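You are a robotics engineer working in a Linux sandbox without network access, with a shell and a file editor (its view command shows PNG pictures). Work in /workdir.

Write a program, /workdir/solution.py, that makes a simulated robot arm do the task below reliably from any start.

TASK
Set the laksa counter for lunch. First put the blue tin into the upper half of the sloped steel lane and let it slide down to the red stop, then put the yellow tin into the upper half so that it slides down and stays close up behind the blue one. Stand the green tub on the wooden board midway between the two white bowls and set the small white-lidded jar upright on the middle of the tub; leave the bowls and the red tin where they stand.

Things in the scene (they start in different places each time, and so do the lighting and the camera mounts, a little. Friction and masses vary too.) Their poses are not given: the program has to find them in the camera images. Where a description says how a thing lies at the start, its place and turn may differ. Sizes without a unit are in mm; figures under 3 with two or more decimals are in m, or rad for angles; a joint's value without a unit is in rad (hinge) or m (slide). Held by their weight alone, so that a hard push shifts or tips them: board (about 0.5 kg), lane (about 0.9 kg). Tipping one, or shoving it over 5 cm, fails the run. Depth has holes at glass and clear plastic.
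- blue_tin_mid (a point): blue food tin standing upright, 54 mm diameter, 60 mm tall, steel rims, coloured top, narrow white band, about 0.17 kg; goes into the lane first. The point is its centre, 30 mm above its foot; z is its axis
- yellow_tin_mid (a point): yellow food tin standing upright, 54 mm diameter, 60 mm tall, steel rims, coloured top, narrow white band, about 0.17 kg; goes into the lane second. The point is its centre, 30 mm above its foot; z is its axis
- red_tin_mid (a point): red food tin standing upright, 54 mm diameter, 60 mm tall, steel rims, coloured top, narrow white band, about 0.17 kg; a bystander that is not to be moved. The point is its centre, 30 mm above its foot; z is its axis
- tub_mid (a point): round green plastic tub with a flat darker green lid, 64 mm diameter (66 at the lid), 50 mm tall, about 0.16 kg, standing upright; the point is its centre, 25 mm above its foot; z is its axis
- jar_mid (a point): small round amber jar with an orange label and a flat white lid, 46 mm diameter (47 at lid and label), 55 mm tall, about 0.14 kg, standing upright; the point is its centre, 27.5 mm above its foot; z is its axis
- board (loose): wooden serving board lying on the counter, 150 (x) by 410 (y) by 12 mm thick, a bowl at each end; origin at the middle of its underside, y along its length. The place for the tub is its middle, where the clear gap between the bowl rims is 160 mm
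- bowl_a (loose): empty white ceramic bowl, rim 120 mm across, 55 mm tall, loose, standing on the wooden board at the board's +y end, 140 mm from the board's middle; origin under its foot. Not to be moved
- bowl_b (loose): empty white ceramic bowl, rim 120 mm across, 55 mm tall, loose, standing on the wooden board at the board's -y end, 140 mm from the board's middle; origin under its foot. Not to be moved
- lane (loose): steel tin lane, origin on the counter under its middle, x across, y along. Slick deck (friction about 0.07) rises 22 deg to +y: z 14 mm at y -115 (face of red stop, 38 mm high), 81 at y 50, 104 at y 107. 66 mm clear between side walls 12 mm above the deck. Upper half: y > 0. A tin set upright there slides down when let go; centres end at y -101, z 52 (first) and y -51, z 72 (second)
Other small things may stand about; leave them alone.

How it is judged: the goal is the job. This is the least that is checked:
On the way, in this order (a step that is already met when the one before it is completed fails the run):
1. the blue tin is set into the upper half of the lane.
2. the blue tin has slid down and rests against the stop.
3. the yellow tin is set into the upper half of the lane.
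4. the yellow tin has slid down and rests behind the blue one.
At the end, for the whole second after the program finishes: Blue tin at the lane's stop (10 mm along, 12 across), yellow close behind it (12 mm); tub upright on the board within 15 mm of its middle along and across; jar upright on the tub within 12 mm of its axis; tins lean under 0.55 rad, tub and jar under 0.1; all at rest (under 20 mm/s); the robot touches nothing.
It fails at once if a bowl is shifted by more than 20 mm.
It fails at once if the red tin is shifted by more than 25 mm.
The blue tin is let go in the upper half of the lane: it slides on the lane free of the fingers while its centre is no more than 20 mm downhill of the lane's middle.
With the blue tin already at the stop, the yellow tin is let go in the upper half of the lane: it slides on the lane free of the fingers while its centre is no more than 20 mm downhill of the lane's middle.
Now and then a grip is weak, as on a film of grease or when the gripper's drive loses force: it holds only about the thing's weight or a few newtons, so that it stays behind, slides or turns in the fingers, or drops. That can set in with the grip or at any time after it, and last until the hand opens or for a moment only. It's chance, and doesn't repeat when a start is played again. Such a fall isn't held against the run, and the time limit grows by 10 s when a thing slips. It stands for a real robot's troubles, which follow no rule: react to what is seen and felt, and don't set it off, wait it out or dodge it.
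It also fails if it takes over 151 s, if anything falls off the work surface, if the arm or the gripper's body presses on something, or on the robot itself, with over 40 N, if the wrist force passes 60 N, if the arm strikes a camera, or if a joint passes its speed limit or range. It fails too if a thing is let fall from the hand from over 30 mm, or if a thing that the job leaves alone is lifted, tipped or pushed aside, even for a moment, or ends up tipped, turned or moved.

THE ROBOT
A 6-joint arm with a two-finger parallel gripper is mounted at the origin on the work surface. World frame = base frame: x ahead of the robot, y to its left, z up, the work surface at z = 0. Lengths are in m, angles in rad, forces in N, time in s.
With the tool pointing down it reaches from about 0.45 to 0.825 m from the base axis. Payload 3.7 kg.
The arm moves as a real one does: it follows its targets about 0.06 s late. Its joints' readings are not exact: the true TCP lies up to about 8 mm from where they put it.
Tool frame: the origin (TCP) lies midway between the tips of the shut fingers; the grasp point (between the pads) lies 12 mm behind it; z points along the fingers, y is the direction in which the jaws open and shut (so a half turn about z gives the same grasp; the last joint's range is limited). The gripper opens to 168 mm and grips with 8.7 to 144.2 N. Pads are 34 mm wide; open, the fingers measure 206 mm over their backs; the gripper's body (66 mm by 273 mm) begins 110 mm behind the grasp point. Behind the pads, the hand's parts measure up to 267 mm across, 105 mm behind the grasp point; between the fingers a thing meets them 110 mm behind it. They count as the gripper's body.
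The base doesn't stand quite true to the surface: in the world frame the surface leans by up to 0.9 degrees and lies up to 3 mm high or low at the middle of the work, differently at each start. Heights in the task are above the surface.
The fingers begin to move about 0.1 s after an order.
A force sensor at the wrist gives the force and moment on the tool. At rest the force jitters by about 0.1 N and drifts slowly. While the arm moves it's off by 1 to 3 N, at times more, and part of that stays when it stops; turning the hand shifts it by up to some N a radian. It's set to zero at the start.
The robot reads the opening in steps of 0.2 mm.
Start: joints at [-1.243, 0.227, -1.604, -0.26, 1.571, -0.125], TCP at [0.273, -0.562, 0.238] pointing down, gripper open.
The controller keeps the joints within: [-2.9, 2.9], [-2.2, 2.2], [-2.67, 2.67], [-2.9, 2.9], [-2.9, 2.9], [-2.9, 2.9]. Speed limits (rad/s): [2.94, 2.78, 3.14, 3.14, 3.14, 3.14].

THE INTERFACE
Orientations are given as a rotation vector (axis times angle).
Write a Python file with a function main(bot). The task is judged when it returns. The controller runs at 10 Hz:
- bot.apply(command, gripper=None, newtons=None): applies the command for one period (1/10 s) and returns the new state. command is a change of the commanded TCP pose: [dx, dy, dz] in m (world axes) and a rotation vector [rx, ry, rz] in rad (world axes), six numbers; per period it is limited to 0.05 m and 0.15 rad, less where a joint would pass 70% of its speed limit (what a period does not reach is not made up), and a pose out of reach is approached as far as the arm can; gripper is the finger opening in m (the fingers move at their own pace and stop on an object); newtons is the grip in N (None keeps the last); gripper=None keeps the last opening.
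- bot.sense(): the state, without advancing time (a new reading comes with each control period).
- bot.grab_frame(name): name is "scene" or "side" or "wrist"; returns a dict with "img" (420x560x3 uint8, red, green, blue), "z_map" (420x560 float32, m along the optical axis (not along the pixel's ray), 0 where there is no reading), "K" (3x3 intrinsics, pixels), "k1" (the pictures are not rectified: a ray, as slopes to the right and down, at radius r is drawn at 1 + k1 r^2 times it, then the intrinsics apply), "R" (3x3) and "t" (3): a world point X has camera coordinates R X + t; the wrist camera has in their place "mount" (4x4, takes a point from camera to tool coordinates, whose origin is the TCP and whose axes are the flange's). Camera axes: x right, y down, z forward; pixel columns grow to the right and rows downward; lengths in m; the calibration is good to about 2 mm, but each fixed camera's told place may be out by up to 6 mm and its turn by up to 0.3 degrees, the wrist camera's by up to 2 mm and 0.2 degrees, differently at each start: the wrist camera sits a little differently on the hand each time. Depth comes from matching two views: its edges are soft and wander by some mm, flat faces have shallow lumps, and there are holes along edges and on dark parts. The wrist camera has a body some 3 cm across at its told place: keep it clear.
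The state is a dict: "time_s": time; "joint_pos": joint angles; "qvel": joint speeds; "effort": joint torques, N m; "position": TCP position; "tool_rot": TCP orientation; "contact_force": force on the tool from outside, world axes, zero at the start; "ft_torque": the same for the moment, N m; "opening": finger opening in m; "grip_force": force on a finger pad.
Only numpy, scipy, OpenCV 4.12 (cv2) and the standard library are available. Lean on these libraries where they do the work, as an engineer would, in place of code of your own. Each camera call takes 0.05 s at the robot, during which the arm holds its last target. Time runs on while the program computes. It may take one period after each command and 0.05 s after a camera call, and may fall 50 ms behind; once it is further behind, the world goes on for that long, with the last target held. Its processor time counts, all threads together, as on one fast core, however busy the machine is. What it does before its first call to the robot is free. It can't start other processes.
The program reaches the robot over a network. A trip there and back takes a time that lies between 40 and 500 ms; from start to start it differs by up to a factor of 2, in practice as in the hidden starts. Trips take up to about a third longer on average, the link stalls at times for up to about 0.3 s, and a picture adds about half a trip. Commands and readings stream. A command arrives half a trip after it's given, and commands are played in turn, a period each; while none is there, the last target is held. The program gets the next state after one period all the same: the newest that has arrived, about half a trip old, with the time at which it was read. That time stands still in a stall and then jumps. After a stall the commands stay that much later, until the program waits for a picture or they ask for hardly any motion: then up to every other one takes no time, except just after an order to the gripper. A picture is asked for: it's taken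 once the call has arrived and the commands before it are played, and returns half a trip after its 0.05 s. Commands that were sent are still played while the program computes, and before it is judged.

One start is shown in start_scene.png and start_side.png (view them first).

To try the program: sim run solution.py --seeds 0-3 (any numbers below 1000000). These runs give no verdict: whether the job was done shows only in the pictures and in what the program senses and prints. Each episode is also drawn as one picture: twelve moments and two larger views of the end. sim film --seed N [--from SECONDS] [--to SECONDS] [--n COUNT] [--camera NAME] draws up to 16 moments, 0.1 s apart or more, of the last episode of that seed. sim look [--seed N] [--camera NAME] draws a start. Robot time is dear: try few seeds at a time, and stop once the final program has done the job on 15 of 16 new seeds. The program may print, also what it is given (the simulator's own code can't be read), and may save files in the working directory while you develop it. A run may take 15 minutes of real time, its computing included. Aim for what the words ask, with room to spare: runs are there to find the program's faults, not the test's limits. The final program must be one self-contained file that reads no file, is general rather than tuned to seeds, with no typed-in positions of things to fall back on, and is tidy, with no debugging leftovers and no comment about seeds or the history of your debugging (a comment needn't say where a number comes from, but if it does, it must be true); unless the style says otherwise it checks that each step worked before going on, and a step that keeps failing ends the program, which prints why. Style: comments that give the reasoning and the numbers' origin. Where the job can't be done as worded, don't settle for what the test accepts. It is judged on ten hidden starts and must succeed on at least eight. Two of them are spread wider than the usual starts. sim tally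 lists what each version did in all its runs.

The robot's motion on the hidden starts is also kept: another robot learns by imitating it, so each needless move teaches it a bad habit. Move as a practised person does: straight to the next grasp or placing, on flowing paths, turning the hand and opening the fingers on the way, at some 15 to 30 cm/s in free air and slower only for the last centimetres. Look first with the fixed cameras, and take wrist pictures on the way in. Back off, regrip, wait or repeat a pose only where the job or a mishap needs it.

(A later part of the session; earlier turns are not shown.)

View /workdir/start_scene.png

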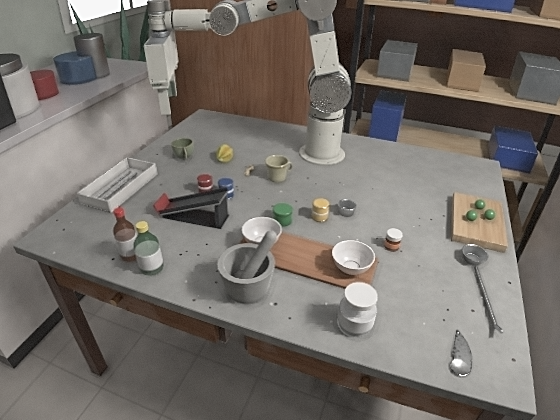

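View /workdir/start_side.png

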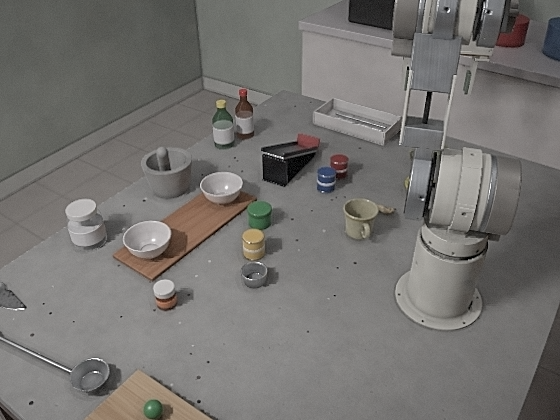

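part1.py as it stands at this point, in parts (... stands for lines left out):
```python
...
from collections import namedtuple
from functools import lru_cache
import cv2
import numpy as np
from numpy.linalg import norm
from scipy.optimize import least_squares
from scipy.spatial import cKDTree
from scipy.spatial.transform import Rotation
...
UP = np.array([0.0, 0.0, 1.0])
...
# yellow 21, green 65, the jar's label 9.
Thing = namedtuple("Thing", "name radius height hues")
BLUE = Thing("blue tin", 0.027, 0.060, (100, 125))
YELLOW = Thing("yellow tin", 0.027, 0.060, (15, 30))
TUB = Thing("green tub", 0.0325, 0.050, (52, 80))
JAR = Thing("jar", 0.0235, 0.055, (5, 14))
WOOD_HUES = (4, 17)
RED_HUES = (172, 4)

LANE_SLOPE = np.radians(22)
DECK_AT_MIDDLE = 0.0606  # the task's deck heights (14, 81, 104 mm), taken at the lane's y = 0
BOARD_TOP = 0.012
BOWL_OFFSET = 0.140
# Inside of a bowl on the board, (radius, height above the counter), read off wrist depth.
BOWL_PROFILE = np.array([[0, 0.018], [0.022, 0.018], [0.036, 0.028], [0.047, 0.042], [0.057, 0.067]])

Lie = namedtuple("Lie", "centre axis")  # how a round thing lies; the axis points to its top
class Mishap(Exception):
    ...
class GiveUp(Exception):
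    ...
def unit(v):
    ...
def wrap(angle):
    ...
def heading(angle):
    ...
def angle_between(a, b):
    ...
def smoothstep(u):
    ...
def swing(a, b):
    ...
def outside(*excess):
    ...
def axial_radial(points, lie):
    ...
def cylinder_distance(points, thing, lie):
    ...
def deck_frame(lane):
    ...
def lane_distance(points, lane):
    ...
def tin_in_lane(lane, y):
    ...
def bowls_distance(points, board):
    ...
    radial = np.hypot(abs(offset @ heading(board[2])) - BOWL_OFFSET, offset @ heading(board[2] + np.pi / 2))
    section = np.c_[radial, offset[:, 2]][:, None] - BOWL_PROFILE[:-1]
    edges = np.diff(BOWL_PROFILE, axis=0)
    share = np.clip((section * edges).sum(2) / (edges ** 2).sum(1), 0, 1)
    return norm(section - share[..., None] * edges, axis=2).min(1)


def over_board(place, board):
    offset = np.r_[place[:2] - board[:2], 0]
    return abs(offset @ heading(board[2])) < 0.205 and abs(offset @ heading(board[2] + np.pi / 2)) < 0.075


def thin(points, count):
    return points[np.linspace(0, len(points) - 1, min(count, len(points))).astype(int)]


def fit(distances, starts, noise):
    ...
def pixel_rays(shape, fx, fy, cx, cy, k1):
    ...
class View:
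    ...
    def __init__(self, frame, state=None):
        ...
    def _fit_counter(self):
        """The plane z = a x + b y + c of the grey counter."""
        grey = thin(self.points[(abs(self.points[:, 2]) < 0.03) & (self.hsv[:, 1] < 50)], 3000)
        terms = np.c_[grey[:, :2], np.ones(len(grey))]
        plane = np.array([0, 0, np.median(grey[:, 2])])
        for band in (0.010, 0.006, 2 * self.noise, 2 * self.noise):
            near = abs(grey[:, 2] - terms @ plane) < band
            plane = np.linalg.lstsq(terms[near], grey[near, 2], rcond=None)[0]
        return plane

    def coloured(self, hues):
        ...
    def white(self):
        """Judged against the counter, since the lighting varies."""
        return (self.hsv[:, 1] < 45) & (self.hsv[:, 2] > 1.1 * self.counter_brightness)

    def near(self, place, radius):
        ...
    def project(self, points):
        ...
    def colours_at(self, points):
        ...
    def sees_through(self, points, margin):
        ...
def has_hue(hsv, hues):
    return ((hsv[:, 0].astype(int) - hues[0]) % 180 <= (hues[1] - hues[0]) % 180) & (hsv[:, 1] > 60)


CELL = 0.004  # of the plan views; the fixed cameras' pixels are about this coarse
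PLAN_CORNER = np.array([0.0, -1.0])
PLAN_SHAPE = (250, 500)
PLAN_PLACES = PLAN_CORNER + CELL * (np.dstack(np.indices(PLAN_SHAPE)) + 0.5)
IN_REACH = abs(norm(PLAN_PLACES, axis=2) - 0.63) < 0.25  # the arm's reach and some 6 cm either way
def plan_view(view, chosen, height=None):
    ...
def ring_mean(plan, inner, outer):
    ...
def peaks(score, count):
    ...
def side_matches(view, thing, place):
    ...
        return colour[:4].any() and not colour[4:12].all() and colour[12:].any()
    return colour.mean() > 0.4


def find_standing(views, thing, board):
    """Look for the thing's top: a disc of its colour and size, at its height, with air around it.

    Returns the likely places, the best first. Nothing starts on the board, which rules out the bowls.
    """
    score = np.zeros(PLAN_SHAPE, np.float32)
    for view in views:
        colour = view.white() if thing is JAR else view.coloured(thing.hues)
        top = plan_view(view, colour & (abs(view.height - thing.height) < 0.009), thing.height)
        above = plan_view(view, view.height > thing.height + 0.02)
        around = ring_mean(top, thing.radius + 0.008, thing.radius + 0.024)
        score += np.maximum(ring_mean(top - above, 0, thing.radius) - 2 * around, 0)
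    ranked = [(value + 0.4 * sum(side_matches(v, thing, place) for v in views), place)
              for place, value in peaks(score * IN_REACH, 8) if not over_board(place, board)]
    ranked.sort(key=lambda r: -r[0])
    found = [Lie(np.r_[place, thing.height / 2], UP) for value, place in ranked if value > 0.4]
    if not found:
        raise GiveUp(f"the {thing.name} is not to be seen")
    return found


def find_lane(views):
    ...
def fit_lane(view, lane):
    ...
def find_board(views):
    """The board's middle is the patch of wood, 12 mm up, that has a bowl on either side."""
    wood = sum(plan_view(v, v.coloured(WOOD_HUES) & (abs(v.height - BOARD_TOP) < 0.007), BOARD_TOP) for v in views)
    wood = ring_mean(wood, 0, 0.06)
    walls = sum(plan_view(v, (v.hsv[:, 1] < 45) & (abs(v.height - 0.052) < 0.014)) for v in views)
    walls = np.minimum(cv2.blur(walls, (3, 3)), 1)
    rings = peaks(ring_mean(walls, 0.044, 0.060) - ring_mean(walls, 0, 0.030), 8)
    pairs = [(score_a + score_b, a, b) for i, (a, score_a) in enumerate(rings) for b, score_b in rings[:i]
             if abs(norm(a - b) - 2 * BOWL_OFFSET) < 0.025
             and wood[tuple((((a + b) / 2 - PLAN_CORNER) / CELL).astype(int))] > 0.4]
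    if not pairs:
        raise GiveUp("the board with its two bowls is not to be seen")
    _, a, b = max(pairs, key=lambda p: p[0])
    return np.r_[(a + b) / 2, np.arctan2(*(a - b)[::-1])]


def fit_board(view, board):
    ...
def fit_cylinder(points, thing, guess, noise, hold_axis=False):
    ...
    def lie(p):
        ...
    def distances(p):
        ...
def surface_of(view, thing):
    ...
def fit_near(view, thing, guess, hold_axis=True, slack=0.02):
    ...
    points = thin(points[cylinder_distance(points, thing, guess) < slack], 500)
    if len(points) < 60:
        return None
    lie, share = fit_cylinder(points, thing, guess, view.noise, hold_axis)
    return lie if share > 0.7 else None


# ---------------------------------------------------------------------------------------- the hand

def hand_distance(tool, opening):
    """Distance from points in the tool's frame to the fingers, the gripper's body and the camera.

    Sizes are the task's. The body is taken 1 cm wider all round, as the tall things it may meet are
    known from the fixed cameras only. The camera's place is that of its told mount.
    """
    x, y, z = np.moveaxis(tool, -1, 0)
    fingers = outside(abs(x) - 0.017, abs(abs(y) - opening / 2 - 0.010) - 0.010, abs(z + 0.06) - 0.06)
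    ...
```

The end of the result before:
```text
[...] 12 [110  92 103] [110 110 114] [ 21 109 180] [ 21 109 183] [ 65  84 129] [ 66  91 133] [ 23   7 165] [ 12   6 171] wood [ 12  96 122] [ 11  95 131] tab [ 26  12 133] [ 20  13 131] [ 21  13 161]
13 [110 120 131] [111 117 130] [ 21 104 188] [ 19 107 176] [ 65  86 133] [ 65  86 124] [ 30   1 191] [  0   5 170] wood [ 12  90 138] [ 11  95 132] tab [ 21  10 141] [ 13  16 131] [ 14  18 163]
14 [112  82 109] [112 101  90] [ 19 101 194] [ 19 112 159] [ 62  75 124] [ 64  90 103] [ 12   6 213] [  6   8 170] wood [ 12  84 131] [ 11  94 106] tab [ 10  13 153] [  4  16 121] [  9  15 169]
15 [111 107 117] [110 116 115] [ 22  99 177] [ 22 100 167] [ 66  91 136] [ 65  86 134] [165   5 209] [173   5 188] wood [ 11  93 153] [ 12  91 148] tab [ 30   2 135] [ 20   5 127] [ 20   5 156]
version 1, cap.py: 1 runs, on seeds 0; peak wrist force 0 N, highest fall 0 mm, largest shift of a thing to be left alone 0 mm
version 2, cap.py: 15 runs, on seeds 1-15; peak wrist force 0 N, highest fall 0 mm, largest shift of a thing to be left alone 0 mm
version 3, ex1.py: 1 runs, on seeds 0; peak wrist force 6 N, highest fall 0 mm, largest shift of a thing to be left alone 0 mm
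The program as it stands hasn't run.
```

```bash
cd /workdir; python3 - <<'E'
s=open('part1.py').read()
s=s.replace("(hsv[:, 1] > 60)","(hsv[:, 1] > GREY)").replace("[:, 1] < 45","[:, 1] < GREY").replace("[:, 1] < 50","[:, 1] < GREY")
s=s.replace("RED_HUES = (172, 4)\n","RED_HUES = (172, 4)\nGREY = 42  # saturation: the counter shows up to 20, the palest coloured thing 60 or more\n")
s=s.replace("Returns the likely places, the best first. Nothing starts","Nothing starts")
s=s.replace('''    ranked.sort(key=lambda r: -r[0])
    found = [Lie(np.r_[place, thing.height / 2], UP) for value, place in ranked if value > 0.4]
    if not found:
        raise GiveUp(f"the {thing.name} is not to be seen")
    return found
''','''    value, place = max(ranked, key=lambda r: r[0], default=(0, None))
    if value < 0.3:  # a whole top seen by one camera scores about 0.6
        raise GiveUp(f"the {thing.name} is not to be seen")
    return Lie(np.r_[place, thing.height / 2], UP)
''')
s=s.replace('''

# ---------------------------------------------------------------------------------------- the hand
''','''

def top_is_ahead(view, thing, lie):
    """Whether the lie's axis points to the thing's top; None if the picture doesn't tell."""
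    near = view.near(lie.centre, 0.05)
    axial, radial = axial_radial(view.points[near], lie)
    hsv, half = view.hsv[near], thing.height / 2
    side = (abs(radial - thing.radius) < 0.003) & (abs(axial) < half - 0.001)
    ahead, behind = side & (axial > half - 0.008), side & (axial < 0.008 - half)
    if thing is JAR:  # the lid is white; the glass foot gives no depth
        white = (hsv[:, 1] < GREY) & (radial < thing.radius + 0.002) & (abs(axial) < half + 0.002)
        white &= view.height[near] > 0.005
        return axial[white].mean() > 0 if white.sum() > 30 else None
    if thing is TUB:  # the lid's rim is darker than the body
        if min(ahead.sum(), behind.sum()) < 30:
            return None
        return np.median(hsv[ahead, 2]) < np.median(hsv[behind, 2])
    end = (abs(abs(axial) - half) < 0.004) & (radial < thing.radius - 0.006)
    if end.sum() < 30:
        return None
    return (axial[end].mean() > 0) == (has_hue(hsv[end], thing.hues).mean() > 0.5)  # only the top is coloured


def fit_fallen(view, thing, guess):
    """The lie of a thing near the guess that may have landed any way up, or None."""
    near = norm(view.points - guess.centre, axis=1) < 0.06
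    colour = view.points[near & view.coloured(thing.hues) & surface_of(view, thing)]
    points = view.points[near & surface_of(view, thing)]
    if thing is JAR and len(colour) > 60:  # white far from the label belongs to something else
        points = points[cKDTree(colour).query(points, distance_upper_bound=0.04)[0] < 0.04]
    if len(points) < 100:
        return None
    points = thin(points, 400)
    middle, top = np.median(points[:, :2], axis=0), np.percentile(points[:, 2], 95)
    starts = [guess, Lie(np.r_[middle, top - thing.height / 2], UP)]
    starts += [Lie(np.r_[middle, top - thing.radius], heading(a)) for a in np.arange(4) * np.pi / 4]
    lie, share = max((fit_cylinder(points, thing, s, view.noise) for s in starts), key=lambda f: f[1])
    if share < 0.6:
        return None
    if lie.axis @ guess.axis < 0:
        lie = Lie(lie.centre, -lie.axis)
    ahead = top_is_ahead(view, thing, lie)
    return lie if ahead is None or ahead else Lie(lie.centre, -lie.axis)


def spot(view, thing, lookalikes):
    """Roughly where a lost thing is: the largest patch of its colour that wasn't there at the start."""
    chosen = view.coloured(thing.hues) & (abs(view.height - 0.09) < 0.07)
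    points, area = view.points[chosen], view.area[chosen]
    if len(points) and len(lookalikes):
        new = cKDTree(lookalikes).query(points, distance_upper_bound=0.025)[0] > 0.025
        points, area = points[new], area[new]
    if len(points) < 10:
        return None
    patch = max(cKDTree(points).query_ball_point(thin(points, 100), 0.035), key=lambda i: area[i].sum())
    if area[patch].sum() < 3e-4:  # less than 3 square cm is stray pixels
        return None
    return Lie(np.median(points[patch], axis=0) - 0.015 * UP, UP)


# --------------------------------------------------------------------------------- hand and arm
''')
open('part1.py','w').write(s)
E
cat > part2.py <<'E'


FLIP = np.diag([1.0, -1.0, -1.0])  # the hand pointing down, camera side ahead
JOINT_RANGE = np.array([2.9, 2.2, 2.67, 2.9, 2.9, 2.9])
JOINT_SPEED = np.array([2.94, 2.78, 3.14, 3.14, 3.14, 3.14])
# Link lengths, fitted to the joint and TCP readings of this arm (they agree to rounding error).
SHOULDER_SIDE, SHOULDER_UP, UPPER_ARM, FOREARM, WRIST_LINK, HAND_LINK = 0.078, 0.3096, 0.3346, 0.3257, 0.2302, 0.3134

PERIOD = 0.1
SPEED = 0.28  # in free air
ACCELERATION = 0.7  # keeps the arm's sway at a stop to about a millimetre
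TURN_RADIUS = 0.2  # a turn of the hand is timed like a move this far from its axis: up to 1.4 rad/s
GRIP = 20.0  # over ten times a thing's weight, yet it gives way before the wrist's 60 N limit
BUMP = 20.0  # a force this large isn't the sensor's error of a few N


def turned(axis, angles):
    return Rotation.from_euler(axis, angles).as_matrix()


def orientation(pose):
    lean = np.concatenate([pose[..., 4:], np.zeros_like(pose[..., :1])], axis=-1)
    return Rotation.from_rotvec(lean).as_matrix() @ turned("z", pose[..., 3]) @ FLIP


def poses_of(positions, hands):
    """Poses from TCP positions and rotation matrices, the turn counted within the last joint's range."""
    lean = np.cross(UP, -hands[:, :, 2])
    lean /= np.sinc(np.arccos(np.clip(-hands[:, 2, 2], -1, 1)) / np.pi)[:, None]
    upright = Rotation.from_rotvec(-lean).as_matrix() @ hands
    positions = np.broadcast_to(positions, lean.shape)
    bearing = np.arctan2(positions[:, 1], positions[:, 0])
    turn = bearing + wrap(np.arctan2(upright[:, 1, 0], upright[:, 0, 0]) - bearing)
    return np.c_[positions, turn, lean[:, :2]]


def backed(pose, distance, direction=None):
    """The pose moved back along the fingers, or along the given direction."""
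    return pose + np.r_[distance * (-orientation(pose)[:, 2] if direction is None else direction), 0, 0, 0]


def joints(poses):
    """Inverse kinematics, elbow up. Returns the angles and which poses are safely in reach."""
    hands = orientation(poses)
    wrist = poses[:, :3] - HAND_LINK * hands[:, :, 2]
    out = np.sqrt(np.maximum(wrist[:, 0] ** 2 + wrist[:, 1] ** 2 - SHOULDER_SIDE ** 2, 0))
    q1 = np.arctan2(wrist[:, 1], wrist[:, 0]) - np.arctan2(SHOULDER_SIDE, out)
    pitch, roll, spin = Rotation.from_matrix(turned("z", -q1) @ hands @ FLIP).as_euler("YXZ").T
    out, up = out - WRIST_LINK * np.cos(pitch), wrist[:, 2] - SHOULDER_UP + WRIST_LINK * np.sin(pitch)
    bend = np.arccos(np.clip((out ** 2 + up ** 2 - UPPER_ARM ** 2 - FOREARM ** 2) / (2 * UPPER_ARM * FOREARM), -1, 1))
    q2 = np.arctan2(out, up) - np.arctan2(FOREARM * np.sin(bend), UPPER_ARM + FOREARM * np.cos(bend))
    angles = np.c_[q1, q2, -bend, pitch + np.pi / 2 - q2 - bend, roll + np.pi / 2, -spin]
    # Keep off the stops, off the straight elbow (where it can flip) and the forearm above the clutter.
    safe = (abs(angles) < JOINT_RANGE - 0.02).all(1) & (bend > 0.3) & (out > 0.1) & (up + SHOULDER_UP > 0.2)
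    return angles, safe


def timed(path, end_speed):
    """The path's pose at each period: as fast as the limits above allow, creeping in at end_speed."""
    weights = np.r_[1, 1, 1, [TURN_RADIUS] * 3]
    path = path[np.r_[True, norm(np.diff(path, axis=0) * weights, axis=1) > 1e-7]]
    if len(path) < 3:
        return path[-1:]
    steps = np.diff(path, axis=0) * weights
    length = norm(steps, axis=1)
    along = np.r_[0, np.cumsum(length)]
    curvature = norm(np.diff(steps / length[:, None], axis=0), axis=1) / ((length[1:] + length[:-1]) / 2)
    # The controller drops motion that needs over 70% of a joint's speed, so ask for half at most.
    joint_time = (abs(np.diff(joints(path)[0], axis=0)) / (0.5 * JOINT_SPEED)).max(1)
    limits = [np.full(len(curvature), SPEED), np.sqrt(1.5 * ACCELERATION / (curvature + 1e-9)),
              (length / (joint_time + 1e-9))[1:], end_speed + 4 * (along[-1] - along[1:-1])]
    speed = np.r_[0, np.maximum(np.minimum.reduce(limits), 0.005), 0]
    gain = 2 * ACCELERATION * along
    speed = np.sqrt(np.minimum(np.minimum.accumulate(speed ** 2 - gain) + gain,
                               np.minimum.accumulate((speed ** 2 + gain)[::-1])[::-1] - gain).clip(0))
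    time = np.r_[0, np.cumsum(2 * length / (speed[1:] + speed[:-1]))]
    ticks = np.linspace(0, time[-1], int(np.ceil(time[-1] / PERIOD)) + 1)[1:]
    return np.stack([np.interp(ticks, time, column) for column in path.T], axis=1)


class Arm:
    """Streams paths to the robot, and watches the grip and the wrist force meanwhile.

    Readings arrive some 0.3 s after the command they answer, so paths are played from the commanded
    pose, not steered by the readings.
    """

    def __init__(self, bot):
        self.bot, self.state = bot, bot.sense()
        self.level = np.zeros(3)  # the counter in the arm's own coordinates, from the last wrist picture
        self.width = None  # of the thing in the fingers
        self._adopt_reading()

    def _adopt_reading(self):
        self.position = self.state["position"].copy()
        self.hand = Rotation.from_rotvec(self.state["tool_rot"]).as_matrix()

    def _counter_under(self, position):
        return (position[:2] @ self.level[:2] + self.level[2]) * UP

    @property
    def pose(self):
        return poses_of(self.position - self._counter_under(self.position), self.hand[None])[0]

    def step(self, pose=None, opening=None):
        """One period: go on to the pose, or stay."""
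        command = np.zeros(6)
        if pose is not None:
            position, hand = pose[:3] + self._counter_under(pose), orientation(pose)
            command = np.r_[position - self.position, Rotation.from_matrix(hand @ self.hand.T).as_rotvec()]
            self.position, self.hand = position, hand
        self.state = self.bot.apply(command, gripper=opening, newtons=None if opening is None else GRIP)

    def lost_grip(self):
        return self.width is not None and self.state["opening"] < self.width - 0.012

    def check_grip(self):
        if self.lost_grip():
            self.width = None
            raise Mishap("it slipped out of the fingers")

    def follow(self, path, opening=None, end_speed=SPEED):
        poses, force = np.vstack([path[:1], timed(path, end_speed)]), self.state["contact_force"]
        for i in range(1, len(poses)):
            self.step(poses[i], opening if i == 1 else None)
            if norm(self.state["contact_force"] - force) > BUMP:
                for pose in poses[max(i - 7, 0):i][::-1]:  # back to before the touch, which is felt late
                    self.step(pose)
                raise Mishap("the hand met something")
            if self.lost_grip():
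                stride = poses[i] - poses[i - 1]
                for share, rise in ((0.6, 0.004), (0.9, 0.012), (1.0, 0.016)):  # brake, and clear whatever fell
                    self.step(backed(poses[i] + share * stride * [1, 1, 0, 1, 1, 1], rise, UP))
                self.check_grip()

    def close_in(self, goal, direction, end_speed, opening=None):
        """The last stretch: be in line with the goal by halfway, then go straight in against direction."""
        offset = self.pose - goal
        ahead = np.r_[(offset[:3] @ direction) * direction, 0, 0, 0]
        u = np.linspace(0, 1, 60)[:, None]
        self.follow(goal + (1 - u) * ahead + (1 - smoothstep(u / 0.55)) * (offset - ahead), opening, end_speed)

    def grip(self, thing):
        self.step(opening=0.0)
        for _ in range(20):
            before = self.state
            self.step()
            fresh = self.state["time_s"] > before["time_s"]
            if fresh and self.state["grip_force"] > GRIP / 2 and before["opening"] - self.state["opening"] < 0.002:
                break
        width, force = self.state["opening"], self.state["grip_force"]
        if abs(width - 2 * thing.radius) > 0.012 or force < GRIP / 4:
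            raise Mishap(f"the fingers closed to {width * 1000:.0f} mm with {force:.0f} N")
        self.width = width

    def release(self, opening):
        self.width = None
        enough = min(self.state["opening"] + 0.003, opening - 0.002)
        self.step(opening=opening)
        for _ in range(20):
            if self.state["opening"] > enough:
                return
            self.step()
        raise GiveUp("the fingers don't open")

    def look(self, camera="wrist"):
        if camera != "wrist":
            return View(self.bot.grab_frame(camera))
        self.step()  # the arm trails its target, and the picture has to match the reading
        frame = self.bot.grab_frame(camera)
        self.state = self.bot.sense()
        for _ in range(5):  # a stalled link leaves an old reading
            if norm(self.state["position"] - self.position) < 0.003:
                break
            self.step()
        else:
            self._adopt_reading()
        view = View(frame, self.state)
        self.level = view.level
        return view


# ---------------------------------------------------------------------------------------- planning

TIP_HEIGHT = 0.020  # fingertips above a thing's foot: a deep grip that clears the lane's 12 mm walls
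GAP = 0.014  # between an open finger and the thing
NARROW_GAP = 0.007  # where it's tight; still twice the wrist camera's error
ROOM = 0.015  # wanted between the hand and other things at a grasp or a placing
HEADROOM = 0.040  # the same on the way: as far as a thing can slide down in the fingers

Plan = namedtuple("Plan", "pose opening")


class Clutter:
    """The tops of everything that stands on the counter, as points."""

    def __init__(self, views):
        parts = []
        for view, other in zip(views, views[::-1]):
            points = self._tops(view)
            # What the other camera sees through is a soft edge; but tall, thin things it may just miss.
            parts.append(points[~other.sees_through(points, 0.025) | (points[:, 2] > 0.12)])
        self.points = np.vstack(parts)

    @staticmethod
    def _tops(view):
        points = view.points[view.height > BOARD_TOP + 3 * view.noise]  # the fingertips stay above the board
        points = points[np.argsort(-points[:, 2])]
        cells = np.floor(points[:, :2] / 0.006).astype(int) @ [1000, 1]
        return points[np.unique(cells, return_index=True)[1]]

    def update(self, view):
        self.points = np.vstack([self.points[~view.sees_through(self.points, -0.002)], self._tops(view)])

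    def remove(self, thing, lie, slack):
        self.points = self.points[cylinder_distance(self.points, thing, lie) > slack]

    def add(self, thing, lie):
        rim = turned("z", np.linspace(0, 2 * np.pi, 24)) @ [thing.radius, 0, 0]
        top = np.vstack([rim, rim / 2]) + thing.height / 2 * UP
        self.points = np.vstack([self.points, lie.centre + top @ swing(UP, lie.axis).T])

    def clearance(self, pose, opening, held=None):
        """Least distance to the hand, and to held = (thing, its lie in the tool's frame)."""
        offset = self.points - pose[:3]
        tool = offset[(abs(offset[:, 0]) < 0.28) & (abs(offset[:, 1]) < 0.28) & (offset[:, 2] > -0.11)]
        tool = tool @ orientation(pose)
        least = hand_distance(tool, opening).min(initial=1.0)
        return min(least, cylinder_distance(tool, *held).min(initial=1.0)) if held else least

    def choose(self, options, held=None):
        """The best plan among options = [(poses, opening, costs)]; costs are in radians of turning."""
        poses = np.vstack([o[0] for o in options])
        openings = np.concatenate([np.full(len(o[0]), o[1]) for o in options])
        costs = np.concatenate([o[2] for o in options])
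        costs[~(joints(poses)[1] & joints(poses + [0, 0, 0.08, 0, 0, 0])[1])] = np.inf
        best, least = None, np.inf
        for i in np.argsort(costs):
            if costs[i] >= least:
                break
            room = self.clearance(poses[i], openings[i], held)
            cost = costs[i] + max(ROOM - room, 0) / 0.004  # 4 mm less room weighs as much as a radian
            if room > 0 and cost < least:
                best, least = Plan(poses[i], openings[i]), cost
        if best is None:
            raise Mishap("there is no room or reach for the hand")
        return best

    def route(self, start, goal, opening, held, lead):
        """The lowest clear arc from start to goal that begins with the straight move lead."""
        for cruise in np.arange(0.06, 0.32, 0.012):
            path = arc(start, goal, lead, cruise)
            samples = path[4:-1:4]
            # Near its ends the path can't have more room than the ends have.
            wanted = np.minimum.reduce([self.clearance(end, opening, held) - 0.004
                                        + 0.3 * norm(samples[:, :2] - end[:2], axis=1) for end in (start, goal)])
            if all(self.clearance(p, opening, held) >= min(w, HEADROOM) for p, w in zip(samples, wanted)):
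                break
        return path


def arc(start, goal, lead, cruise):
    """Out, across at the cruising height or above, and down, with rounded corners; turning on the way."""
    first, last = start[:3] + lead, goal[:3]
    rise, fall = first + 1.2 * lead, last + 0.015 * UP
    rise[2], fall[2] = max(rise[2], cruise), max(fall[2], cruise)
    cut = (fall - rise) * min(0.5, 0.10 / max(norm(fall - rise), 1e-6))
    u = np.linspace(0, 1, 31)[1:, None]
    places = np.vstack([np.linspace(start[:3], first, 9),
                        (1 - u) ** 2 * first + 2 * u * (1 - u) * rise + u ** 2 * (rise + cut),
                        np.linspace(rise + cut, fall - cut, 61)[1:],
                        (1 - u) ** 2 * (fall - cut) + 2 * u * (1 - u) * fall + u ** 2 * last])
    along = np.r_[0, np.cumsum(norm(np.diff(places, axis=0), axis=1))] - norm(lead)
    share = smoothstep(along / along[-1])
    # A straight line between two places may pass nearer the base than the elbow folds: bow it outwards.
    reach = norm(places[:, :2], axis=1)
    bow = 4 * share * (1 - share)
    short = (min(0.42, reach[0], reach[-1]) - reach) / np.maximum(bow, 0.3)
    places[:, :2] *= (1 + max(short.max(), 0) * bow / reach)[:, None]
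    return np.c_[places, start[3:] + share[:, None] * (goal[3:] - start[3:])]


def grasp_options(thing, lie, turns, turning_cost):
    """Ways to take a thing across its diameter. Those that hold it nearest to upright cost least."""
    grips = []  # hands, TCP, cost
    if abs(lie.axis[2]) > 0.8:
        up = lie.axis * np.sign(lie.axis[2])
        # Leaning the hand a little extends the reach; a thing on its head needs all the lean it can get.
        for tilt in (0, 0.25, -0.25) if lie.axis[2] > 0 else (0.75, -0.75):
            hands = swing(UP, up) @ turned("z", turns) @ FLIP @ turned("y", tilt)
            deepest = TIP_HEIGHT + 0.012 * abs(tilt)
            for tips, cost in ((deepest, 0), (deepest + 0.010, 2), (thing.height - 0.012, 6)):
                grips.append((hands, lie.centre + (tips - thing.height / 2) * up, cost))
    else:
        along = np.arctan2(lie.axis[1], lie.axis[0])
        for tilt in np.linspace(-0.8, 0.8, 17):
            hands = turned("z", [along, along + np.pi]) @ FLIP @ turned("y", tilt)
            # The pads' lowest corner stays 15 mm above what the thing lies on, and so above the board.
            grips.append((hands, lie.centre + (0.015 - thing.radius + 0.017 * np.sin(abs(tilt))) * UP, 0))
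    options = []
    for hands, position, cost in grips:
        poses = poses_of(position, hands)
        costs = cost + turning_cost(poses[:, 3]) + 15 * angle_between(-hands[:, :, 2], lie.axis)
        options += [(poses, 2 * (thing.radius + GAP), costs), (poses, 2 * (thing.radius + NARROW_GAP), costs + 1.2)]
    return options


def placing_poses(hold, target, turns):
    """Hand poses that bring a thing, lying in the tool's frame as hold, to the target."""
    hands = swing(UP, target.axis) @ turned("z", turns) @ FLIP @ swing(hold.axis, -UP)
    return poses_of(target.centre - hands @ hold.centre, hands)


def righting_options(thing, hold, pose, board):
    """Ways to stand a thing held askew on the bare counter or, failing that, to lay it down handily."""
    askew = np.arctan2(hold.axis[0], -hold.axis[2])
    shifts = [np.zeros(3)] + [r * heading(a) for r in (0.06, 0.12, 0.2, 0.3) for a in np.arange(10) * np.pi / 5]
    places = np.array([p for p in pose[:3] * [1, 1, 0] + shifts
                       if not over_board(p, board, 0.06) and abs(np.arctan2(p[1], p[0])) < 0.9])
    turns = np.repeat(np.arange(18) * np.pi / 9, len(places))
    places = np.tile(places, (18, 1))
    options = []
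    # Let go at a lean of 0.25 it rocks back on to its foot: these things topple only beyond 0.7.
    for lean, cost in ((0, 0), (0.25, 3), (np.pi / 2, 12)):
        tilt = askew - np.sign(askew) * lean
        if abs(tilt) < 1.0:  # beyond that the gripper's body comes too near the counter
            hands = turned("z", turns) @ FLIP @ turned("y", tilt)
            height = thing.height / 2 * np.cos(lean) + thing.radius * np.sin(lean)
            poses = poses_of(places + height * UP - hands @ hold.centre, hands)
            costs = cost + abs(poses[:, 3] - pose[3]) + 10 * norm(poses[:, :2] - pose[:2], axis=1)
            # Laid across the arm's plane it can be taken again with the hand leaning either way.
            costs += 20 * np.sin(lean) ** 4 * abs((hands @ hold.axis * places).sum(1))
            costs[poses[:, 2] - 0.017 * np.sin(abs(tilt)) < 0.003] = np.inf
            options.append((poses, 2 * (thing.radius + GAP), costs))
    return options


# ----------------------------------------------------------------------------------------- the job

LET_GO_AT = 0.045  # lane y of a tin's centre: well into the upper half, its foot 25 mm short of the end
ENDS_AT = {BLUE: -0.101, YELLOW: -0.051}
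LOOK_BACK = 0.105  # from this far before a grasp the camera sees where the fingers will go
LEAD = 0.035  # straight out until the fingers are about clear of a thing left standing
TRIES = 6  # for one thing; standing up a fallen one takes up to three of them


class Job:
    def __init__(self, bot):
        self.arm = Arm(bot)
        views = [self.arm.look("scene"), self.arm.look("side")]
        self.lane = self._agreed(fit_lane, views, find_lane(views))
        self.board = self._agreed(fit_board, views, find_board(views))
        self.lies = {thing: find_standing(views, thing, self.board) for thing in (BLUE, YELLOW, TUB, JAR)}
        self.clutter = Clutter(views)
        self.lookalikes = {}  # other things of each thing's colour, in case it has to be searched for
        for thing, lie in self.lies.items():
            self.lookalikes[thing] = np.vstack([
                v.points[v.coloured(thing.hues) & (v.height > 0.02) & ~v.near(lie.centre, 0.06)] for v in views])
        self.hold = None  # how the held thing lies in the tool's frame
        self.lead = np.zeros(3)  # how the hand has to leave the place it's at
        self.over_upper_half = False  # whether the tin last left the fingers there

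    @staticmethod
    def _agreed(refine, views, rough):
        fits = [f for f in (refine(view, rough) for view in views) if f is not None]
        return np.mean(fits, axis=0) if fits else rough

    def run(self):
        unchecked = None
        for thing in self.lies:
            # Each placing is checked during the next thing's picture, which spares a stop of its own.
            try:
                view = self.sight(thing)
            except Mishap as mishap:
                print(f"{thing.name}: {mishap}")
                view = None
            if unchecked and not self.confirmed(unchecked, view):
                self.mend(unchecked)
                view = None
            if view and self.attempt(thing):
                unchecked = thing
            else:
                self.mend(thing)
                unchecked = None
        if self.lead.any():
            self.arm.follow(np.linspace(self.arm.pose, backed(self.arm.pose, 0.08), 30))
            self.lead = np.zeros(3)
        if unchecked and not self.confirmed(unchecked, self.arm.look()):
            self.mend(unchecked)

    def attempt(self, thing):
        """Take the thing, unless it's held, and put it down where it belongs. Returns whether that went well."""
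        try:
            if self.arm.width is None:
                self.take(thing)
            if angle_between(self.hold.axis, -UP) > 0.45:
                self.stand_up(thing)
                return False
            self.deliver(thing)
            return True
        except Mishap as mishap:
            print(f"{thing.name}: {mishap}")
            return False

    def mend(self, thing):
        """Find the thing, wherever it has got to, and keep at it until the wrist camera sees it in place."""
        for tries_left in range(TRIES, -1, -1):
            try:
                if self.arm.width is None:
                    view = self.inspect(thing)
                    if self.in_place(thing, self.lies[thing], view):
                        return
                    if tries_left:
                        self.sight(thing, view)
                if tries_left:
                    self.attempt(thing)
            except Mishap as mishap:
                print(f"{thing.name}: {mishap}")
        raise GiveUp(f"the {thing.name} is still not in its place after {TRIES} more tries")

    # Where things belong

    def target(self, thing):
        """How the thing is to be let go."""
        if thing in ENDS_AT:
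            return tin_in_lane(self.lane, LET_GO_AT)
        if thing is TUB:
            return Lie(np.r_[self.board[:2], BOARD_TOP + TUB.height / 2], UP)
        return Lie(self.lies[TUB].centre + (TUB.height + JAR.height) / 2 * UP, UP)

    def home(self, thing):
        """How it is to end."""
        return tin_in_lane(self.lane, ENDS_AT[thing]) if thing in ENDS_AT else self.target(thing)

    def placing_turn(self, thing):
        """Jaws across the lane with the camera downhill, where it sees most deck; or across the board."""
        if thing in ENDS_AT:
            return wrap(self.lane[2] - np.pi / 2)
        now = self.arm.pose[3]
        return min(wrap(self.board[2] + np.array([0, np.pi])), key=lambda turn: abs(turn - now))

    def measure_place(self, thing, view):
        """Bring the thing's place up to date from a wrist picture. Returns whether it was seen."""
        if thing in ENDS_AT:
            found = fit_lane(view, self.lane)
            self.lane = self.lane if found is None else found
        elif thing is TUB:
            found = fit_board(view, self.board)
            self.board = self.board if found is None else found
        else:
            found = fit_near(view, TUB, self.lies[TUB])
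            self.lies[TUB] = found or self.lies[TUB]
        return found is not None

    def in_place(self, thing, lie, view):
        """Judged from close up, more strictly than the task does. A tin must also have slid there."""
        self.measure_place(thing, view)
        home = self.home(thing)
        return (norm(lie.centre - home.centre) < 0.009 and angle_between(lie.axis, home.axis) < 0.12
                and (thing in self.slid or thing not in ENDS_AT))

    def confirmed(self, thing, wrist_view):
        """Whether any camera, from where the arm is now, sees the thing at home with its top up."""
        home = self.home(thing)
        for camera in ("wrist", "scene", "side"):
            view = wrist_view if camera == "wrist" else self.arm.look(camera)
            lie = view and fit_near(view, thing, home)
            # A fixed camera and the arm may disagree by 2 cm; a thing that fell or stuck is further off.
            if lie and norm(lie.centre - home.centre) < (0.009 if camera == "wrist" else 0.022):
                if shows_top(view, thing, lie):
                    return True
        print(f"{thing.name}: not seen in its place")
        return False

    # Steps

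    def travel(self, goal, opening=None, held=None):
        width = self.arm.width or max(opening, self.arm.state["opening"])
        lead, self.lead = self.lead, np.zeros(3)
        self.arm.follow(self.clutter.route(self.arm.pose, goal, width, held, lead), opening, clear_of=norm(lead))

    def plan_grasp(self, thing, arrived):
        """Turn as little as the neighbours allow, and do it on the way there rather than on arrival."""
        now, later = self.arm.pose[3], self.placing_turn(thing)
        turns = (now if arrived else later) + np.arange(-30, 30) * np.pi / 30
        weight = 3 if arrived else 0.8
        return self.clutter.choose(grasp_options(thing, self.lies[thing], turns,
                                                 lambda turn: weight * abs(turn - now) + abs(later - turn)))

    def see(self, thing, fitter):
        """Take a wrist picture, and note the thing's lie and its surroundings."""
        view = self.arm.look()
        self.clutter.update(view)
        self.lies[thing] = fitter(view, thing, self.lies[thing])
        if self.lies[thing] is None:
            raise Mishap("it isn't where it was thought to be")
        self.clutter.remove(thing, self.lies[thing], 0.007)
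        return view

    def sight(self, thing, view=None):
        """Get in line with the grasp and measure the thing. Given a fresh view, move only if out of line."""
        fitter = fit_fallen if view else fit_near
        if view is None:
            self.clutter.remove(thing, self.lies[thing], 0.018)
        for _ in range(4):
            before = self.lies[thing]
            plan = self.plan_grasp(thing, arrived=view is not None)
            # A thing on its side may be rolling, so it takes two pictures that agree.
            standing = before.axis[2] > 0.8
            if view and standing and norm(plan.pose[:2] - self.arm.pose[:2]) < 0.04:
                return view
            self.travel(backed(plan.pose, LOOK_BACK), plan.opening)
            view = self.see(thing, fitter)
            lie = self.lies[thing]
            if norm(lie.centre - before.centre) < (0.03 if standing else 0.008) and lie.axis @ before.axis > 0.95:
                return view
        raise Mishap("it doesn't lie still")

    def inspect(self, thing):
        """Look at the thing from above; if it's lost, search for it first."""
        if self.lies[thing] is None:
            places = (spot(self.arm.look(c), thing, self.lookalikes[thing]) for c in ("wrist", "scene", "side"))
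            self.lies[thing] = next(filter(None, places), None)
        if self.lies[thing] is None:  # hidden by the arm or by something else: look where it was last held
            self.lies[thing] = Lie(np.r_[self.arm.last_held_at[:2], thing.height / 2], UP)
        centre = self.lies[thing].centre
        place = unit(centre[:2]) * np.clip(norm(centre[:2]), 0.42, 0.82)
        bearing = np.arctan2(place[1], place[0])
        turn = np.clip(self.arm.pose[3], bearing - 2.5, bearing + 2.5)
        self.travel(np.r_[place, centre[2] + LOOK_BACK, turn, 0, 0], 2 * (thing.radius + 2 * GAP))
        return self.see(thing, fit_fallen)

    def take(self, thing):
        lie, plan = self.lies[thing], self.plan_grasp(thing, arrived=True)
        hand = orientation(plan.pose)
        self.slid.discard(thing)
        self.lead = -LEAD * hand[:, 2]
        self.arm.close_in(plan.pose, -hand[:, 2], 0.04, plan.opening)
        try:
            self.arm.grip(thing)
        except Mishap:
            self.arm.release(plan.opening)
            raise
        self.lead = LEAD * (lie.axis if lie.axis[2] > 0.8 else UP)
        self.hold = Lie((lie.centre - plan.pose[:3]) @ hand, lie.axis @ hand)
        self.lies[thing] = None

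    def plan_placing(self, thing, arrived):
        best = self.placing_turn(thing)
        if thing in ENDS_AT:  # the tin has to slide out between the fingers
            off = np.array([0, 0.15, -0.15, 0.3, -0.3])
            turns, costs = np.r_[best + off, best + np.pi + off], np.r_[5 * abs(off), 5 * abs(off) + 5]
        else:
            off = np.arange(-30, 30) * np.pi / 30
            turns, costs = (self.arm.pose[3] if arrived else best) + off, (4 if arrived else 1) * abs(off)
        poses = placing_poses(self.hold, self.target(thing), turns)
        return self.clutter.choose([(poses, 2 * (thing.radius + GAP), costs)], floor=poses[0, 2] + 0.012)

    def deliver(self, thing):
        # Stop for the picture so low that a thing dropped there would still be between the fingertips.
        gap = np.clip(thing.height / 2 - self.hold.centre[2] - 0.002, 0.030, 0.040)
        plan = self.plan_placing(thing, arrived=False)
        self.travel(backed(plan.pose, gap, self.target(thing).axis), held=(thing, self.hold))
        self.slid.add(thing)
        view = self.arm.look()
        self.arm.check_grip()
        self.measure_hold(thing, view)
        if angle_between(self.hold.axis, -UP) > 0.45:
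            raise Mishap("it has turned in the fingers")
        if not self.measure_place(thing, view):
            raise Mishap("its place is not to be seen")
        self.put_down(self.plan_placing(thing, arrived=True), self.target(thing).axis)
        self.lies[thing] = self.home(thing)
        self.clutter.add(thing, self.lies[thing])

    def stand_up(self, thing):
        """Put a thing that's held askew on the counter, to take it again from above."""
        plan = self.clutter.choose(righting_options(thing, self.hold, self.arm.pose, self.board), (thing, self.hold))
        self.travel(backed(plan.pose, 0.025, UP), held=(thing, self.hold))
        view = self.arm.look()
        self.arm.check_grip()
        self.measure_hold(thing, view)
        hand = orientation(plan.pose)
        lie = Lie(plan.pose[:3] + hand @ self.hold.centre, hand @ self.hold.axis)
        lowest = lie.centre[2] - thing.height / 2 * abs(lie.axis[2]) - thing.radius * norm(lie.axis[:2])
        self.put_down(Plan(backed(plan.pose, max(-lowest, -0.003), UP), plan.opening), UP)
        self.lies[thing] = Lie(lie.centre - lowest * UP, UP if lie.axis[2] > 0.8 else lie.axis)
        self.clutter.add(thing, self.lies[thing])

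    def measure_hold(self, thing, view):
        hold = fit_held(view, thing, self.hold)
        if hold is None:
            raise Mishap("it is not to be seen in the fingers")
        self.hold, pose = hold, self.arm.pose
        hand = orientation(pose)
        self.clutter.update(view)
        self.clutter.remove(thing, Lie(pose[:3] + hand @ hold.centre, hand @ hold.axis), 0.012)

    def put_down(self, plan, normal):
        self.lead = LEAD * normal
        self.arm.close_in(plan.pose, normal, 0.012)
        self.arm.release(plan.opening)
        self.lead = -LEAD * orientation(plan.pose)[:, 2]


def main(bot):
    try:
        Job(bot).run()
        print("The counter is set.")
    except GiveUp as reason:
        print(f"Stopped: {reason}.")
E
python3 - <<'E'
s=open('part2.py').read()
s=s.replace("self.over_upper_half = False  # whether the tin last left the fingers there","self.slid = set()  # the things that last left the fingers over their place, not on the way to it")
s=s.replace('''    def follow(self, path, opening=None, end_speed=SPEED):
''','''    def follow(self, path, opening=None, end_speed=SPEED, clear_of=0.0):
        """Play a path. The fingers get their order once the hand is clear_of its start."""
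''')
s=s.replace('''            self.step(poses[i], opening if i == 1 else None)
''','''            clear = norm(poses[i, :3] - poses[0, :3]) >= clear_of
            self.step(poses[i], opening if clear else None)
            opening = None if clear else opening
''')
s=s.replace('''None if opening is None else GRIP)
''','''None if opening is None else GRIP)
        if self.width is not None and not self.lost_grip():
            self.last_held_at = self.state["position"]
''')
s=s.replace('''  # of the thing in the fingers
''','''  # of the thing in the fingers
        self.last_held_at = self.state["position"]
''')
s=s.replace('''def clearance(self, pose, opening, held=None):
        """Least distance to the hand, and to held = (thing, its lie in the tool's frame)."""
        offset = self.points - pose[:3]
        tool = offset[(abs(offset[:, 0]) < 0.28) & (abs(offset[:, 1]) < 0.28) & (offset[:, 2] > -0.11)]
        tool = tool @ orientation(pose)
''','''def clearance(self, pose, opening, held=None, floor=0.0):
        """Least distance of the points above floor to the hand and to held = (thing, lie in the tool's frame)."""
        offset = self.points[self.points[:, 2] > max(floor, pose[2] - 0.11)] - pose[:3]
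        tool = offset[(abs(offset[:, 0]) < 0.28) & (abs(offset[:, 1]) < 0.28)] @ orientation(pose)
''')
s=s.replace("def choose(self, options, held=None):","def choose(self, options, held=None, floor=0.0):").replace("openings[i], held)","openings[i], held, floor)")
open('part2.py','w').write(s)
s=open('part1.py').read()
s=s.replace('''def over_board(place, board):
    offset = np.r_[place[:2] - board[:2], 0]
    return abs(offset @ heading(board[2])) < 0.205 and abs(offset @ heading(board[2] + np.pi / 2)) < 0.075
''','''def over_board(place, board, margin=0.0):
    offset = np.r_[place[:2] - board[:2], 0]
    return max(abs(offset @ heading(board[2])) - 0.205, abs(offset @ heading(board[2] + np.pi / 2)) - 0.075) < margin
''')
s=s.replace('''def top_is_ahead(''','''def fit_held(view, thing, hold):
    """How the held thing lies in the tool's frame, or None. It may have slid or turned since hold."""
    tool = view.in_tool[surface_of(view, thing)]
    points = thin(tool[(abs(tool) < [0.05, thing.radius + 0.003, 0.06]).all(1)], 500)
    if len(points) < 100:
        return None
    starts = [Lie(hold.centre + slide * UP, Rotation.from_euler("y", tilt).apply(hold.axis))
              for slide in np.arange(-1, 8) * 0.005 for tilt in (0, -0.3, 0.3, -0.7, 0.7)]
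    start = min(starts, key=lambda s: np.minimum(abs(cylinder_distance(points, thing, s)), 0.006).sum())
    lie, share = fit_cylinder(points, thing, start, view.noise)
    return lie if share > 0.6 else None


def shows_top(view, thing, lie):
    """Whether the picture has the top's colour all over where the top should be."""
    ring = np.array([heading(a) * r for a in np.arange(12) * np.pi / 6 for r in (0.3, 0.6)]) * thing.radius
    top = lie.centre + (ring + thing.height / 2 * UP) @ swing(UP, lie.axis).T
    hsv = view.colours_at(top)
    return np.mean((hsv[:, 1] < GREY if thing is JAR else has_hue(hsv, thing.hues)) & view.project(top)[2]) > 0.8


def top_is_ahead(''')
open('part1.py','w').write(s)
E
cat > dbg_tail.py <<'E'


# ======== development harness (not part of the solution) ========
import pickle, time as _t, traceback
np.set_printoptions(suppress=True, precision=4, linewidth=200)
_main = main
class Spy:
    def __init__(s, bot): s.b = bot; s.log = []; s.frames = []
    def sense(s): return s.b.sense()
    def apply(s, c, gripper=None, newtons=None):
        st = s.b.apply(c, gripper=gripper, newtons=newtons); s.log.append((np.array(c), gripper, st)); return st
    def grab_frame(s, n):
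        f = s.b.grab_frame(n); s.frames.append((n, f, s.b.sense())); return f
SPY = [None]; NOTES = []; VERBOSE = True
def say(*a):
    m = ' '.join(['[%.1f]' % SPY[0].b.sense()['time_s']] + [str(x) for x in a]); NOTES.append(m)
    if VERBOSE: print(m)
def hook(cls, name, after):
    f = getattr(cls, name)
    def g(self, *a, **k):
        r = f(self, *a, **k); after(self, r, *a, **k); return r
    setattr(cls, name, g)
mm = lambda v: (np.array(v) * 1000).round(1)
hook(Clutter, 'choose', lambda s, r, o, held=None, floor=0.: say('  plan', r.pose.round(3), 'open', mm(r.opening), 'room', mm(s.clearance(r.pose, r.opening, held, floor))))
hook(Job, 'see', lambda s, r, th, f: say('see', th.name, *s.lies[th]))
hook(Job, 'measure_hold', lambda s, r, th, v: say('hold', mm(s.hold.centre), s.hold.axis.round(3)))
hook(Arm, 'grip', lambda s, r, th: say('grip', mm(s.width), round(s.state['grip_force'], 1)))
hook(Job, 'in_place', lambda s, r, th, lie, v: say('in_place', th.name, r, mm(lie.centre - s.home(th).centre)))
_st = shows_top; JOB = [None]
def shows_top(v, th, lie):
    r = _st(v, th, lie); say('confirm', th.name, 'eye', v.eye.round(1), mm(lie.centre - JOB[0].home(th).centre), r); return r
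hook(Job, '__init__', lambda s, r, b: JOB.__setitem__(0, s))
def audit(j):
    """Independent close-up measurement of the end state."""
    o, ax = deck_frame(j.lane)
    j.travel(np.r_[(o - .045 * ax[:, 1])[:2] - [.03, 0], .19, j.lane[2], 0, 0], .168); j.arm.step(); v = j.arm.look(); l = fit_lane(v, j.lane)
    for th in (BLUE, YELLOW):
        x = fit_near(v, th, tin_in_lane(l, ENDS_AT[th]), False)
        print('AUDIT', th.name, x and (mm((x.centre - tin_in_lane(l, ENDS_AT[th]).centre) @ turned('z', l[2])), round(float(angle_between(x.axis, UP)), 2)))
    j.travel(np.r_[j.board[:2] - [.03, 0], .2, 0, 0, 0], .168); j.arm.step(); v = j.arm.look(); b = fit_board(v, j.board)
    t, r = fit_near(v, TUB, j.home(TUB)), fit_near(v, JAR, j.home(JAR))
    print('AUDIT tub', t and mm(t.centre - np.r_[b[:2], .037]), 'jar', t and r and mm(r.centre - t.centre - .0525 * UP))
AUDIT = False
def main(bot):
    s = SPY[0] = Spy(bot)
    try:
        _main(s); print('t_end', bot.sense()['time_s'])
        if AUDIT: audit(JOB[0])
    except Exception:
        print(traceback.format_exc())
    finally:
        n = '/workdir/data/run_%d.pkl' % (_t.time() * 10 % 1e6)
        pickle.dump((s.log, s.frames, NOTES), open(n, 'wb')); print(n)
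E
cat part1.py part2.py > solution.py; cat solution.py dbg_tail.py > dbg.py; time sim run dbg.py --seeds 0
```

```text
seed 0: ran (44.72 s, 0.78 s of it while the program computed)
  peaks (forces smoothed over 0.04 s; joint_speed as a share of its limit): {'wrist_N': 10.83, 'joint_speed': 0.43}
  printed:
    [0.8]   plan [ 0.526 -0.158  0.02  -0.251  0.    -0.   ] open 82.0 room 16.7
    [3.6] see blue tin [ 0.5295 -0.1655  0.0304] [0. 0. 1.]
    [3.6]   plan [ 0.53  -0.166  0.02  -0.146  0.    -0.   ] open 82.0 room 17.6
    [5.2] grip 53.6 20.0
    [5.2]   plan [ 0.624 -0.086  0.102 -1.508  0.383  0.024] open 82.0 room 32.3
    [7.5] hold [-0.3  1.  -8.4] [-0.006  0.012 -1.   ]
    [7.6]   plan [ 0.635 -0.089  0.103 -1.494  0.388  0.041] open 82.0 room 34.1
    [8.9]   plan [ 0.534 -0.306  0.02  -1.497  0.    -0.   ] open 82.0 room 17.3
    [10.9] see yellow tin [ 0.5394 -0.3125  0.0304] [0. 0. 1.]
    [10.9] confirm blue tin eye [ 0.5 -0.4  0.4] [-0.8 -4.1  0.9] False
    [11.2] confirm blue tin eye [1.5 0.4 0.9] [-15.3 -10.    0.7] False
    [11.6] confirm blue tin eye [-0.2  0.9  0.9] [-0.5 -8.  -4.8] False
    blue tin: not seen in its place
    [13.1] see blue tin [ 0.6477 -0.2453  0.0522] [ 0.03   -0.3746  0.9267]
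    [13.1] in_place blue tin True [ 2.3 -1.1  0.1]
    [14.4] see yellow tin [ 0.5387 -0.3115  0.0305] [-0.0009 -0.0007  1.    ]
    [14.5] in_place yellow tin False [-103.4 -118.1  -41.8]
    [14.5]   plan [ 0.539 -0.311  0.021 -1.497  0.001 -0.001] open 82.0 room 16.8
    [14.5]   plan [ 0.539 -0.311  0.021 -1.497  0.001 -0.001] open 82.0 room 16.8
    [16.2] grip 53.6 20.0
    [16.2]   plan [ 0.636 -0.094  0.102 -1.507  0.383  0.024] open 82.0 room 38.1
    [18.2] hold [ 3.   0.7 -6.5] [-0.018  0.003 -1.   ]
    [18.2]   plan [ 0.635 -0.094  0.106 -1.504  0.401  0.03 ] open 82.0 room 118.5
    [21.1] see yellow tin [ 0.6394 -0.1967  0.0724] [ 0.0255 -0.3743  0.9269]
    [21.1] in_place yellow tin True [-3.1 -1.5  0.1]
    [21.1]   plan [ 0.442  0.014  0.02  -1.692  0.    -0.   ] open 93.0 room 21.5
    [23.1] see green tub [0.4398 0.0084 0.0249] [0. 0. 1.]
    [23.1]   plan [ 0.44   0.008  0.02  -1.692  0.    -0.   ] open 93.0 room 22.2
    [24.7] grip 63.6 20.0
    [24.7]   plan [ 0.584  0.249  0.032 -1.692  0.    -0.   ] open 93.0 room 72.7
    [27.2] hold [-1.2 -1.3 -4.1] [ 0.009 -0.    -1.   ]
    [27.2]   plan [0.588 0.257 0.033 3.125 0.    0.009] open 93.0 room 7.3
    [32.1]   plan [ 0.458 -0.098  0.02   1.45   0.    -0.   ] open 75.0 room 27.1
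    [35.4] see jar [ 0.4666 -0.1016  0.0277] [0. 0. 1.]
    [35.8] confirm green tub eye [1.5 0.4 0.9] [-8.1 -4.2 -1.1] True
    [35.8]   plan [ 0.467 -0.102  0.02   1.45   0.    -0.   ] open 75.0 room 28.0
    [37.4] grip 45.6 20.0
    [37.4]   plan [ 0.589  0.255  0.082  1.45   0.    -0.   ] open 75.0 room 16.7
    [40.8] hold [-0.1  0.5 -5.4] [-0.007 -0.002 -1.   ]
    [40.9]   plan [ 0.589  0.256  0.084  1.45  -0.007  0.002] open 75.0 room 17.7
    [43.2] confirm jar eye [0.6 0.3 0.4] [-0.1  0.1  0.2] True
    The counter is set.
    t_end 43.25
    /workdir/data/run_144787.pkl
seed 0 drawn, picture: /workdir/pics/film_18_0.png
1 run

real	1m21.350s
user	0m0.035s
sys	0m0.019s
```

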